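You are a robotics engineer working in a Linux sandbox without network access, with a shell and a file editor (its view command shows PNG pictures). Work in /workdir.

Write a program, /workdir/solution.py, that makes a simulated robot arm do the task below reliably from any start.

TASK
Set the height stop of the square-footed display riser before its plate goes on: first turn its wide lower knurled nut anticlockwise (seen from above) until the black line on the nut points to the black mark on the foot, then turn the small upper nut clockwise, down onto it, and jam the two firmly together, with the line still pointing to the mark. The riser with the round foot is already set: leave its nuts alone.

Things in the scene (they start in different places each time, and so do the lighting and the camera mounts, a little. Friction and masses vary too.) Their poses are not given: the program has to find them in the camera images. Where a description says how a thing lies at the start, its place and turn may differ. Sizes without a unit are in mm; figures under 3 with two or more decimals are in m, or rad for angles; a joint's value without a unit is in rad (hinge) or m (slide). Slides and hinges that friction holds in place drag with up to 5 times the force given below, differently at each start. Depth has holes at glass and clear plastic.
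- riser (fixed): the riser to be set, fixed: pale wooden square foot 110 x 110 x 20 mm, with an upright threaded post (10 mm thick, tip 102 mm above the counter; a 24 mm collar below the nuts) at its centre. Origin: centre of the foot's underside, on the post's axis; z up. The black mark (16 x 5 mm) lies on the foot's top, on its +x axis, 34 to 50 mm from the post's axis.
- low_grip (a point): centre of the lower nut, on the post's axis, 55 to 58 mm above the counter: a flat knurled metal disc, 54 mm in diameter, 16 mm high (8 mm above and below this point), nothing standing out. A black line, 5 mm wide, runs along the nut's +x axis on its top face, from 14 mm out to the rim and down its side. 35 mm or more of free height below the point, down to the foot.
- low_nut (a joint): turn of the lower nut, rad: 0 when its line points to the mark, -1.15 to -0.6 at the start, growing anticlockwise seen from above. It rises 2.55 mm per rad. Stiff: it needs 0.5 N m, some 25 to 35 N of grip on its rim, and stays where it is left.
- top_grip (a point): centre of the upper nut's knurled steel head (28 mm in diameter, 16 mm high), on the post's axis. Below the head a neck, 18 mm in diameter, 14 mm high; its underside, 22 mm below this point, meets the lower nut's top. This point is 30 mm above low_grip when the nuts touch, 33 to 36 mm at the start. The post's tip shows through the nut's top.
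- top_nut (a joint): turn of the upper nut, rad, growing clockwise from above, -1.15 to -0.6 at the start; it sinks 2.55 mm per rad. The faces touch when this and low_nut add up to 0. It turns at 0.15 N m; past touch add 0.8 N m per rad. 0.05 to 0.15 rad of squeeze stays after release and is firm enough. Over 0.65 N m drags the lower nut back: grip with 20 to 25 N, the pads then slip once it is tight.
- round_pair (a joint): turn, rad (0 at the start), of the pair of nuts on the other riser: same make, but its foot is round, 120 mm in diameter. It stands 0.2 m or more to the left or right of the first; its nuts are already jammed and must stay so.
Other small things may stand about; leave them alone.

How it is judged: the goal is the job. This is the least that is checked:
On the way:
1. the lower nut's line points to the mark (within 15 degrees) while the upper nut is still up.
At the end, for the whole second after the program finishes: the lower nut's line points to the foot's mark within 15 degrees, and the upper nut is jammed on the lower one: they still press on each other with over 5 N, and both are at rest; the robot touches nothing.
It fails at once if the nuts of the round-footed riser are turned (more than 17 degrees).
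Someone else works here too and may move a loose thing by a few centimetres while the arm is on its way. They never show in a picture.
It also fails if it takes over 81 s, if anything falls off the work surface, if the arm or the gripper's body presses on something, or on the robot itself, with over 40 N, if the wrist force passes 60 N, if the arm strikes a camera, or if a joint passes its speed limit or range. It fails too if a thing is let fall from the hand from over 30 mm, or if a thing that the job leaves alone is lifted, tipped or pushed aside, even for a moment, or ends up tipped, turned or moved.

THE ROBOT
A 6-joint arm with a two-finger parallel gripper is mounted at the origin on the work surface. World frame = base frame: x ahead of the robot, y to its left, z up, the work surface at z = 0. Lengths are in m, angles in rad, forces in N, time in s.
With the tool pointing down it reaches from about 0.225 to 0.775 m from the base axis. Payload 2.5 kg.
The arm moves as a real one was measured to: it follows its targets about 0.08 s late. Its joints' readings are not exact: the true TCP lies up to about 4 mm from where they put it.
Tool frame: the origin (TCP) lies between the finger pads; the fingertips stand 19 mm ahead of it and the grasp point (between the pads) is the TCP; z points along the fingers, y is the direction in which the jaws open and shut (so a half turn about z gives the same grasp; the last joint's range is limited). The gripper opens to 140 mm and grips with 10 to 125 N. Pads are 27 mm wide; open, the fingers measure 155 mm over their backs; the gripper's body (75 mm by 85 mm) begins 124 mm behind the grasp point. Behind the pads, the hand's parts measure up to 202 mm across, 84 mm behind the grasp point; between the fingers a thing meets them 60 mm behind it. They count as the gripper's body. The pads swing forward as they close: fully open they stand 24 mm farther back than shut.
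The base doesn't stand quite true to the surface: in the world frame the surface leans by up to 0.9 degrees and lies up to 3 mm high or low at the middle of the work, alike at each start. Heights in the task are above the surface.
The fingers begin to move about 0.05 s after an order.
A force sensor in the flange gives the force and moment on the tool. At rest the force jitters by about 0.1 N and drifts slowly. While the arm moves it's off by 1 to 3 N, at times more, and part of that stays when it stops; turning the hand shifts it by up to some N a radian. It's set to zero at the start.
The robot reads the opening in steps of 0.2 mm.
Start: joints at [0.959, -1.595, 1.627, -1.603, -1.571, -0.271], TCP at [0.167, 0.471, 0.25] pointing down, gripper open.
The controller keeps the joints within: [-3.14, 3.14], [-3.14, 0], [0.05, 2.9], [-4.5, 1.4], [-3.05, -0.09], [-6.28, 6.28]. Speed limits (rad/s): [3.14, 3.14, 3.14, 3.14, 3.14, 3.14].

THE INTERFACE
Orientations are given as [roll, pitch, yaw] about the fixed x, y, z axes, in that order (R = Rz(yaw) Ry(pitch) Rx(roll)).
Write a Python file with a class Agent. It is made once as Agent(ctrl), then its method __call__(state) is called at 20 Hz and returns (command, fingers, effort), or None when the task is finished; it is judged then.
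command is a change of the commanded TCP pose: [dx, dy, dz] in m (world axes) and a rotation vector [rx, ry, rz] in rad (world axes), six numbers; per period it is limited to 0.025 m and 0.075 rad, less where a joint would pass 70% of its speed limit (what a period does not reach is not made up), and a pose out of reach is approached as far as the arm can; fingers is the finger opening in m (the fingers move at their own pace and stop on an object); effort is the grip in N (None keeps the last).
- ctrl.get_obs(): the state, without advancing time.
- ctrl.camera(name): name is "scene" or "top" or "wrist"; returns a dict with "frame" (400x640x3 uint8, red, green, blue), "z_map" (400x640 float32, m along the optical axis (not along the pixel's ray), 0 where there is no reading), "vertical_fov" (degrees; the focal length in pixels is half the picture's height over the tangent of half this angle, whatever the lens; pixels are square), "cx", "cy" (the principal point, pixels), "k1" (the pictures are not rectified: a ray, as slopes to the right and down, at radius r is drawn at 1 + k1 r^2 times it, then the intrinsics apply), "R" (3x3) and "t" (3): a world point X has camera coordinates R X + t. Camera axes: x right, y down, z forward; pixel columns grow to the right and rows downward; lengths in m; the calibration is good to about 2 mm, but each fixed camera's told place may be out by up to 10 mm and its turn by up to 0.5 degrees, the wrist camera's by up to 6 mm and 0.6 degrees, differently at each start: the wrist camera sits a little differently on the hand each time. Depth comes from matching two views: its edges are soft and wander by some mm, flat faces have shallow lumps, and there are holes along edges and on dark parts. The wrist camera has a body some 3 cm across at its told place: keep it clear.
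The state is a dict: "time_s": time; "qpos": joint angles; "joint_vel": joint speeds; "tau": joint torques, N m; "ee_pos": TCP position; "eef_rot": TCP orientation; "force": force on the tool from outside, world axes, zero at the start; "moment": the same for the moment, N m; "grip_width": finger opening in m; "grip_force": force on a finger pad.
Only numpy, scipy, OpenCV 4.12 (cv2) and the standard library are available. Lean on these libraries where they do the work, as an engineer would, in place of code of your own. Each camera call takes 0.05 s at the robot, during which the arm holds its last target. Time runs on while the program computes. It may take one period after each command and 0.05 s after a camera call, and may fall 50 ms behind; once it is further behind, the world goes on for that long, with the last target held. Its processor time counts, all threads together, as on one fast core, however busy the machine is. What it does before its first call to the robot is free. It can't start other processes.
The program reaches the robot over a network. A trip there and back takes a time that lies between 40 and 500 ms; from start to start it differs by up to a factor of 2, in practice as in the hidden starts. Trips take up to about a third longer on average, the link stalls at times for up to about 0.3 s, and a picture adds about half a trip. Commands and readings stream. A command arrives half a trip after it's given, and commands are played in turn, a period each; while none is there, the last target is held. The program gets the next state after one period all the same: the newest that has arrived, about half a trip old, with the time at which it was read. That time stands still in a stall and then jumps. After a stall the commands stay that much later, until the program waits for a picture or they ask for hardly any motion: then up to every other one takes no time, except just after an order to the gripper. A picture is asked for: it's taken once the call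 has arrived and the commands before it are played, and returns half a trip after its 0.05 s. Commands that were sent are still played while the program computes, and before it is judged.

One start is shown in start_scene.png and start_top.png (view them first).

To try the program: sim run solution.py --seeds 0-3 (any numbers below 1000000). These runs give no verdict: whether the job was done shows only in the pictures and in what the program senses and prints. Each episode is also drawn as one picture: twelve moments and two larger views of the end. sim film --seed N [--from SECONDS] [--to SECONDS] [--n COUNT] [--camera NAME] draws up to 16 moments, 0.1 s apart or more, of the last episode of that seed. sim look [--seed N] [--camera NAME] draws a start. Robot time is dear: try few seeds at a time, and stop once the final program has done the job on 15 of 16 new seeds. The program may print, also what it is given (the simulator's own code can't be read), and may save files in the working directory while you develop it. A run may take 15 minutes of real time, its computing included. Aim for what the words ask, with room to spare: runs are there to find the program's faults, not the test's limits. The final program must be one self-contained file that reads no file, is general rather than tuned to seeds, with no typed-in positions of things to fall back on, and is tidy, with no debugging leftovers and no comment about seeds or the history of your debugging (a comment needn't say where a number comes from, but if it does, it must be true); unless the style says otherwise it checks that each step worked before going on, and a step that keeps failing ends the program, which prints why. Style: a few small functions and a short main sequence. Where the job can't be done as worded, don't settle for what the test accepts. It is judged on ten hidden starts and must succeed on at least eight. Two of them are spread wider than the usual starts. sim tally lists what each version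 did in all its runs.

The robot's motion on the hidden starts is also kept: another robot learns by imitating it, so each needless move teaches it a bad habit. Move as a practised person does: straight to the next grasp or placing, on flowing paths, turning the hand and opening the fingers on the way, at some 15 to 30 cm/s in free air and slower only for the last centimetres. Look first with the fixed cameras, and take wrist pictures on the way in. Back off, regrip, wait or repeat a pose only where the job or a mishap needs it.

View /workdir/start_scene.png

View /workdir/start_top.png

```bash
cd /workdir; ls -la; sim --help; sim run --help; sim look --help; sim film --help; python3 -V; nproc
```

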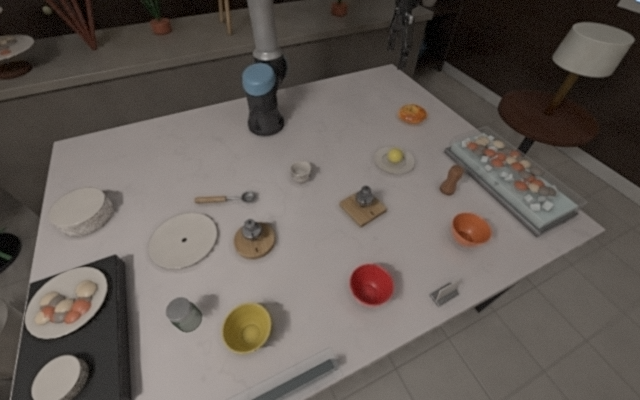

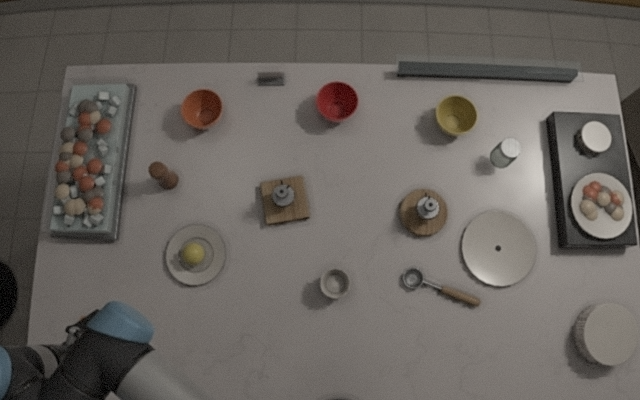

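```text
total 684
drwxr-xr-x  3 agent agent   4096 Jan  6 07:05 .
drwxr-xr-x 23 root  root    4096 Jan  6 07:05 ..
drwxr-xr-x  2 agent agent   4096 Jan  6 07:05 pics
-rw-r--r--  1 agent agent 332935 Jan  1  1970 start_scene.png
-rw-r--r--  1 agent agent 350919 Jan  1  1970 start_top.png
usage: sim [-h] {run,look,film,tally} ...

positional arguments:
  {run,look,film,tally}

options:
  -h, --help            show this help message and exit
usage: sim run [-h] [--seeds SEEDS] [--film] program

positional arguments:
  program

options:
  -h, --help     show this help message and exit
  --seeds SEEDS
  --film
usage: sim look [-h] [--seed SEED] [--camera CAMERA]

options:
  -h, --help       show this help message and exit
  --seed SEED
  --camera CAMERA
usage: sim film [-h] [--seed SEED] [--from START] [--to STOP] [--n N]
                [--camera CAMERA]

options:
  -h, --help       show this help message and exit
  --seed SEED
  --from START
  --to STOP
  --n N
  --camera CAMERA
Python 3.13.15
4
```

```bash
cd /workdir; mkdir -p data; cat > cap.py <<'E'
import pickle, numpy as np, time
class Agent:
    def __init__(s, ctrl):
        s.c=ctrl
    def __call__(s, st):
        d={'st':st}
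        for n in ('top','scene','wrist'):
            d[n]=s.c.camera(n); print(n, s.c.get_obs()['time_s'], {k:v for k,v in d[n].items() if k not in('frame','z_map')})
        print(st)
        pickle.dump(d,open('/workdir/data/cap_%d.pkl'%int(time.time()*1000),'wb'))
        return None
E
sim run cap.py --seeds 0-3; ls data pics
```

```text
seed 0: ran (2.22 s)
  peaks (forces smoothed over 0.04 s; joint_speed as a share of its limit): {'wrist_N': 0.02, 'joint_speed': 0.0}
  printed:
    top 0.2083 {'vertical_fov': 44.36079534451653, 'cx': 326.2600581530697, 'cy': 200.40448162026067, 'k1': -0.14130586802087514, 'R': array([[ 0.01903681, -0.99980136,  0.00590321],
           [-0.97509385, -0.01987065, -0.22090075],
           [ 0.22097417, -0.00155094, -0.97527843]]), 't': array([0.0069121 , 0.53145499, 1.11880985])}
    scene 0.5083 {'vertical_fov': 68.70225259632582, 'cx': 322.8818343843823, 'cy': 199.18241851448974, 'k1': -0.012339701014643784, 'R': array([[ 0.43134622,  0.90215895,  0.00704746],
           [ 0.69321046, -0.32642271, -0.64257877],
           [-0.57740773,  0.2820593 , -0.76618722]]), 't': array([-0.23549565, -0.30363796,  1.24831636])}
    wrist 0.8083 {'vertical_fov': 70.59874208295761, 'cx': 315.15231422985505, 'cy': 200.48488718663256, 'k1': -0.03998892954829917, 'R': array([[ 9.42509346e-01, -3.34179790e-01, -1.73662941e-05],
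           [-3.25818945e-01, -9.18940253e-01,  2.22240471e-01],
           [-7.42842326e-02, -2.09458063e-01, -9.74991883e-01]]), 't': array([-0.00572453,  0.45858024,  0.57129122])}
    {'time_s': 0.0, 'qpos': array([ 0.958692, -1.5945  ,  1.6272  , -1.6035  , -1.5708  , -0.271308]), 'joint_vel': array([ 0.00099132, -0.00052116, -0.00224127, -0.00130662, -0.00196993,
           -0.00033959]), 'tau': array([ 1.93264630e-01, -2.26278601e+01, -2.37003672e+01, -2.69687942e+00,
            1.35768842e-02,  2.12226691e-02]), 'ee_pos': array([0.16712104, 0.47125255, 0.25019886]), 'eef_rot': array([ 3.14158813e+00, -2.55445470e-06,  1.23000000e+00]), 'force': array([0., 0., 0.]), 'moment': array([-4.76335004e-05, -6.70218568e-04,  4.05422182e-04]), 'grip_force': 0.0, 'grip_width': 0.14007}
seed 1: ran (2.09 s)
  peaks (forces smoothed over 0.04 s; joint_speed as a share of its limit): {'wrist_N': 0.02, 'joint_speed': 0.0}
  printed:
    top 0.2 {'vertical_fov': 44.36079534451653, 'cx': 326.2600581530697, 'cy': 200.40448162026067, 'k1': -0.14130586802087514, 'R': array([[-0.11186748, -0.99372107, -0.00202359],
           [-0.96729642,  0.10935879, -0.22886302],
           [ 0.22764731, -0.02364491, -0.97345653]]), 't': array([0.07317068, 0.523878  , 1.09618896])}
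    scene 0.4333 {'vertical_fov': 68.70225259632582, 'cx': 322.8818343843823, 'cy': 199.18241851448974, 'k1': -0.012339701014643784, 'R': array([[ 0.44294713,  0.89650008, -0.00924333],
           [ 0.71273612, -0.35836909, -0.60297497],
           [-0.54387964,  0.26049798, -0.79770655]]), 't': array([-0.24982652, -0.34587325,  1.2164021 ])}
    wrist 0.675 {'vertical_fov': 70.59874208295761, 'cx': 315.15231422985505, 'cy': 200.48488718663256, 'k1': -0.03998892954829917, 'R': array([[ 9.42509405e-01, -3.34179625e-01, -1.72857883e-05],
           [-3.25818802e-01, -9.18940307e-01,  2.22240455e-01],
           [-7.42841165e-02, -2.09458087e-01, -9.74991887e-01]]), 't': array([-0.00572475,  0.45858189,  0.57128469])}
    {'time_s': 0.0, 'qpos': array([ 0.958704, -1.5945  ,  1.6272  , -1.6035  , -1.5708  , -0.271296]), 'joint_vel': array([-0.00052158,  0.00054532, -0.00191859, -0.00048714,  0.00223998,
            0.00156934]), 'tau': array([  0.20476448, -22.69739959, -23.67412056,  -2.68900399,
             0.07217756,   0.04939416]), 'ee_pos': array([0.16711539, 0.47125455, 0.25019886]), 'eef_rot': array([ 3.14158813e+00, -2.55450898e-06,  1.23000000e+00]), 'force': array([0., 0., 0.]), 'moment': array([0.00776821, 0.00517851, 0.00292715]), 'grip_force': 0.0, 'grip_width': 0.14007}
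seed 2: ran (2.45 s)
  peaks (forces smoothed over 0.04 s; joint_speed as a share of its limit): {'wrist_N': 0.02, 'joint_speed': 0.0}
  printed:
    top 0.2667 {'vertical_fov': 44.36079534451653, 'cx': 326.2600581530697, 'cy': 200.40448162026067, 'k1': -0.14130586802087514, 'R': array([[ 0.13659395, -0.99062537,  0.00186453],
           [-0.96489686, -0.13347205, -0.22618412],
           [ 0.22431259,  0.0290963 , -0.97408278]]), 't': array([-0.02796992,  0.52858125,  1.10188273])}
    scene 0.6667 {'vertical_fov': 68.70225259632582, 'cx': 322.8818343843823, 'cy': 199.18241851448974, 'k1': -0.012339701014643784, 'R': array([[ 0.44106188,  0.89735259,  0.01492504],
           [ 0.70150324, -0.33433107, -0.62937742],
           [-0.55978355,  0.28806435, -0.77695644]]), 't': array([-0.2662976 , -0.30026662,  1.2077021 ])}
    wrist 1.0417 {'vertical_fov': 70.59874208295761, 'cx': 315.15231422985505, 'cy': 200.48488718663256, 'k1': -0.03998892954829917, 'R': array([[ 9.42509294e-01, -3.34179936e-01, -1.72845046e-05],
           [-3.25819096e-01, -9.18940170e-01,  2.22240593e-01],
           [-7.42842305e-02, -2.09458193e-01, -9.74991856e-01]]), 't': array([-0.00572503,  0.45859156,  0.57127944])}
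    {'time_s': 0.0, 'qpos': array([ 0.958704, -1.5945  ,  1.6272  , -1.6035  , -1.5708  , -0.271296]), 'joint_vel': array([-0.0007944 , -0.00082061,  0.00134086,  0.00039326,  0.0011799 ,
           -0.00194826]), 'tau': array([ 1.93455137e-01, -2.27441448e+01, -2.37024396e+01, -2.69793660e+00,
            1.83887861e-02, -3.81892090e-02]), 'ee_pos': array([0.16711539, 0.47125455, 0.25019886]), 'eef_rot': array([ 3.14158813e+00, -2.55450898e-06,  1.23000000e+00]), 'force': array([0., 0., 0.]), 'moment': array([-0.00011925,  0.00112855,  0.00085103]), 'grip_force': 0.0, 'grip_width': 0.14007}
seed 3: ran (2.49 s)
  peaks (forces smoothed over 0.04 s; joint_speed as a share of its limit): {'wrist_N': 0.02, 'joint_speed': 0.0}
  printed:
    top 0.2917 {'vertical_fov': 44.36079534451653, 'cx': 326.2600581530697, 'cy': 200.40448162026067, 'k1': -0.14130586802087514, 'R': array([[ 0.01487614, -0.99988877,  0.00107167],
           [-0.98338631, -0.01482452, -0.18091876],
           [ 0.18091453,  0.00163751, -0.98349746]]), 't': array([0.00189362, 0.51181416, 1.15156979])}
    scene 0.6833 {'vertical_fov': 68.70225259632582, 'cx': 322.8818343843823, 'cy': 199.18241851448974, 'k1': -0.012339701014643784, 'R': array([[ 0.41241162,  0.91099058, -0.00358209],
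           [ 0.70581214, -0.32200702, -0.63098392],
           [-0.57597386,  0.25769681, -0.77578764]]), 't': array([-0.22891052, -0.31282433,  1.22791373])}
    wrist 1.0333 {'vertical_fov': 70.59874208295761, 'cx': 315.15231422985505, 'cy': 200.48488718663256, 'k1': -0.03998892954829917, 'R': array([[ 9.42509340e-01, -3.34179808e-01, -1.73678239e-05],
           [-3.25818950e-01, -9.18940211e-01,  2.22240637e-01],
           [-7.42842935e-02, -2.09458218e-01, -9.74991845e-01]]), 't': array([-0.00572467,  0.45858388,  0.57128796])}
    {'time_s': 0.0, 'qpos': array([ 0.958704, -1.5945  ,  1.6272  , -1.6035  , -1.570788, -0.271296]), 'joint_vel': array([-0.00115469,  0.00125276,  0.00018904,  0.00082876, -0.00057793,
           -0.0014345 ]), 'tau': array([ 1.49070393e-01, -2.28226815e+01, -2.37143867e+01, -2.63844162e+00,
            4.34132995e-02, -7.59443373e-03]), 'ee_pos': array([0.1671122 , 0.47125679, 0.25019886]), 'eef_rot': array([-3.14158562e+00, -5.77027209e-06,  1.23000000e+00]), 'force': array([0., 0., 0.]), 'moment': array([-0.00611548,  0.00095785,  0.00466199]), 'grip_force': 0.0, 'grip_width': 0.14007}
4 run
data:
cap_1799219183590.pkl
cap_1799219183752.pkl
cap_1799219184028.pkl
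cap_1799219184051.pkl

pics:
```

```bash
cd /workdir; cat > v.py <<'E'
import pickle,glob,numpy as np,cv2
from scipy.spatial.transform import Rotation as Ro
def cloud(c):
    h,w=c['z_map'].shape;f=h/2/np.tan(np.radians(c['vertical_fov'])/2)
    u,v=np.meshgrid(np.arange(w),np.arange(h));d=np.stack([(u-c['cx'])/f,(v-c['cy'])/f],-1);p=d.copy()
    for _ in range(8):p=d/(1+c['k1']*(p**2).sum(-1,keepdims=True))
    X=np.dstack([p,np.ones((h,w))])*c['z_map'][...,None]
    return (X-c['t'])@c['R']
if __name__=='__main__':
  rows=[]
  for f in sorted(glob.glob('data/cap*')):
    d=pickle.load(open(f,'rb'))
    P=cloud(d['top']);z=cv2.applyColorMap(np.clip((P[...,2]+.02)/.14*255,0,255).astype('u1'),cv2.COLORMAP_TURBO);z[d['top']['z_map']==0]=0
    rows.append(np.hstack([d['top']['frame'][...,::-1],z,d['wrist']['frame'][...,::-1]]))
    w=d['wrist'];st=d['st'];Rt=Ro.from_euler('xyz',st['eef_rot']).as_matrix()
    print(Rt.T@(-w['R'].T@w['t']-st['ee_pos']),(Rt.T@w['R'].T).round(3), -d['top']['R'].T@d['top']['t'])
  cv2.imwrite('a.png',np.vstack(rows))
E
python3 v.py
```

View /workdir/a.png

```text
[ 0.07406867  0.00570482 -0.20488332] [[ 0.    -0.975 -0.222]
 [ 1.     0.    -0.   ]
 [ 0.    -0.222  0.975]] [0.26538627 0.04133987 1.18713667]
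[ 0.07406851  0.00569874 -0.20489004] [[ 0.    -0.975 -0.222]
 [ 1.     0.    -0.   ]
 [ 0.    -0.222  0.975]] [0.27085883 0.01920629 1.20850911]
[ 0.07407699  0.00570529 -0.20487597] [[ 0.    -0.975 -0.222]
 [ 1.     0.    -0.   ]
 [ 0.    -0.222  0.975]] [0.26668075 0.0107824  1.19293383]
[ 0.07407103  0.00570627 -0.20488578] [[ 0.    -0.975 -0.222]
 [ 1.     0.     0.   ]
 [ 0.    -0.222  0.975]] [0.29494717 0.00759511 1.22516071]
```

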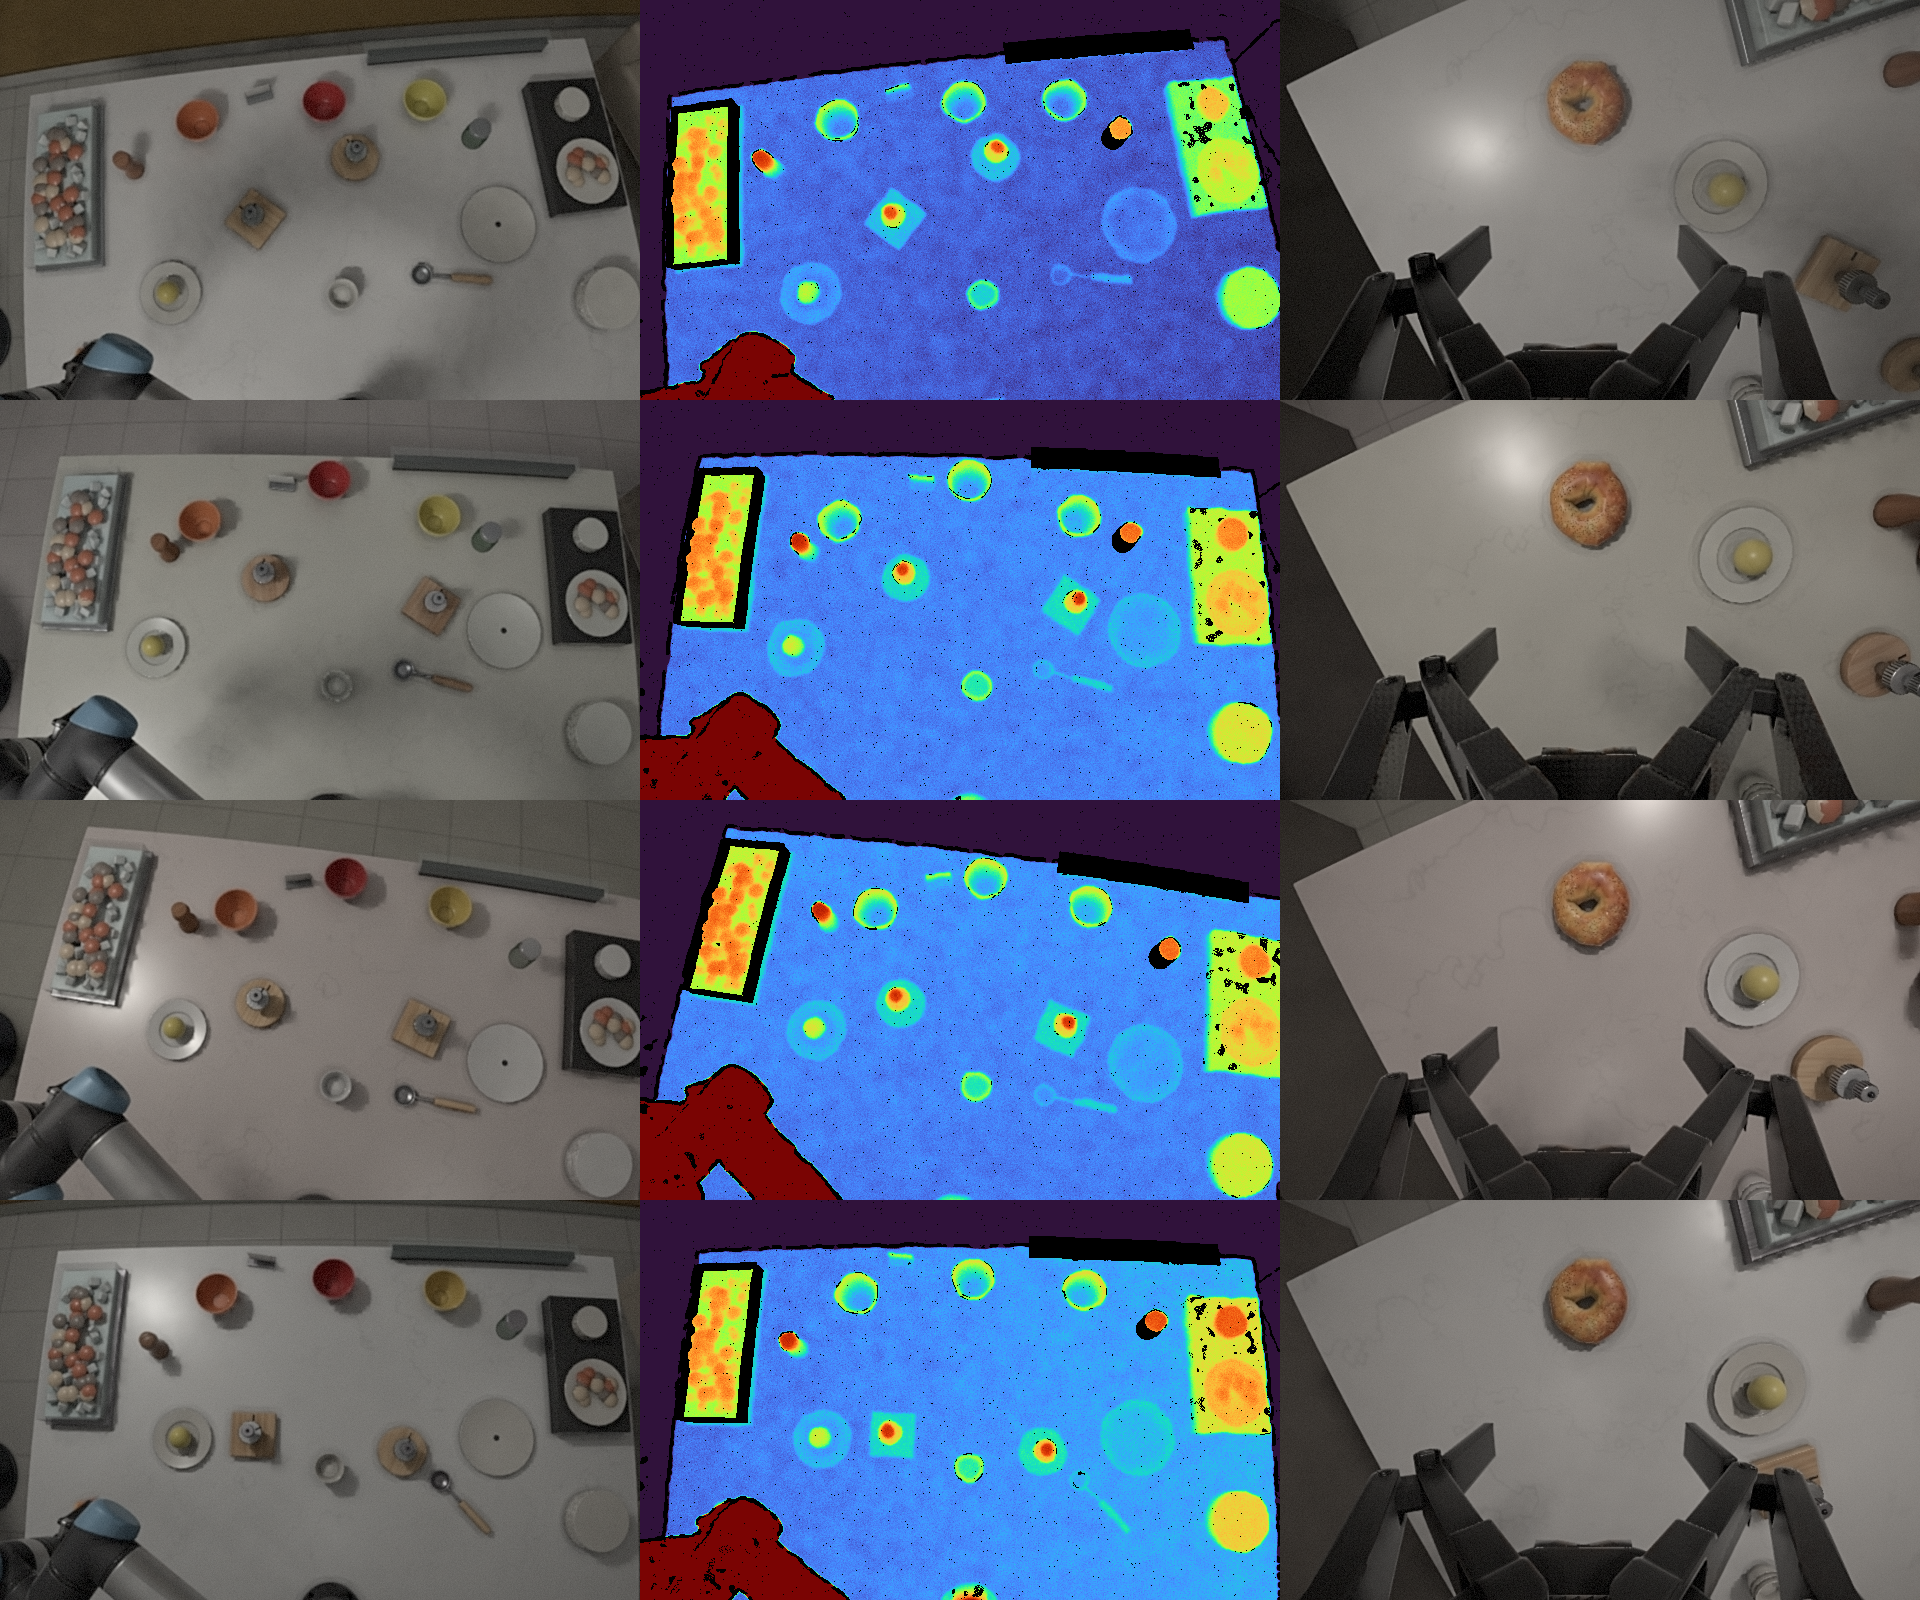

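```bash
cd /workdir; cat > v2.py <<'E'
from v import *
rows=[]
for f in sorted(glob.glob('data/cap*')):
    d=pickle.load(open(f,'rb'));w=d['wrist'];st=d['st'];Rt=Ro.from_euler('xyz',st['eef_rot']).as_matrix()
    P=(cloud(w)-st['ee_pos'])@Rt
    z=cv2.applyColorMap(np.clip((P[...,2]+.08)/.1*255,0,255).astype('u1'),cv2.COLORMAP_TURBO);z[w['z_map']==0]=0
    im=cv2.convertScaleAbs(w['frame'][...,::-1],alpha=1.8)
    rows.append(cv2.resize(np.hstack([im[210:310,140:240],im[210:310,380:480],z[210:310,140:240],z[210:310,380:480]]),None,fx=4,fy=4,interpolation=cv2.INTER_NEAREST))
    for sgn in(-1,1):
        m=(w['z_map']>0)&(P[...,2]<.03)&(P[...,2]>-.03)&(P[...,1]*sgn>0)
        print(m.sum(),np.percentile(P[m]*1000,[2,50,98],axis=0).T.round(1).tolist())
cv2.imwrite('a.png',np.vstack(rows))
E
python3 v2.py
```

View /workdir/a.png

```text
563 [[-85.6, -1.0, 10.6], [-155.1, -73.1, -72.1], [-29.6, -19.2, 12.2]]
498 [[-69.0, -0.1, 10.8], [66.8, 67.5, 104.9], [-29.5, -18.5, 19.2]]
508 [[-93.3, -2.4, 9.6], [-127.3, -67.5, -66.4], [-29.4, -19.6, 17.6]]
524 [[-48.5, 0.2, 10.8], [72.0, 72.8, 124.2], [-29.6, -20.1, 8.1]]
617 [[-112.0, -1.2, 9.7], [-142.3, -68.1, -67.3], [-29.5, -17.0, 20.6]]
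539 [[-82.9, -1.8, 8.8], [71.2, 72.2, 133.0], [-29.4, -18.1, 13.2]]
499 [[-112.6, 1.9, 13.6], [-151.3, -69.3, -68.3], [-29.3, -19.4, 19.8]]
495 [[-130.6, 2.5, 14.0], [70.6, 71.3, 160.7], [-29.6, -19.4, 15.8]]
```

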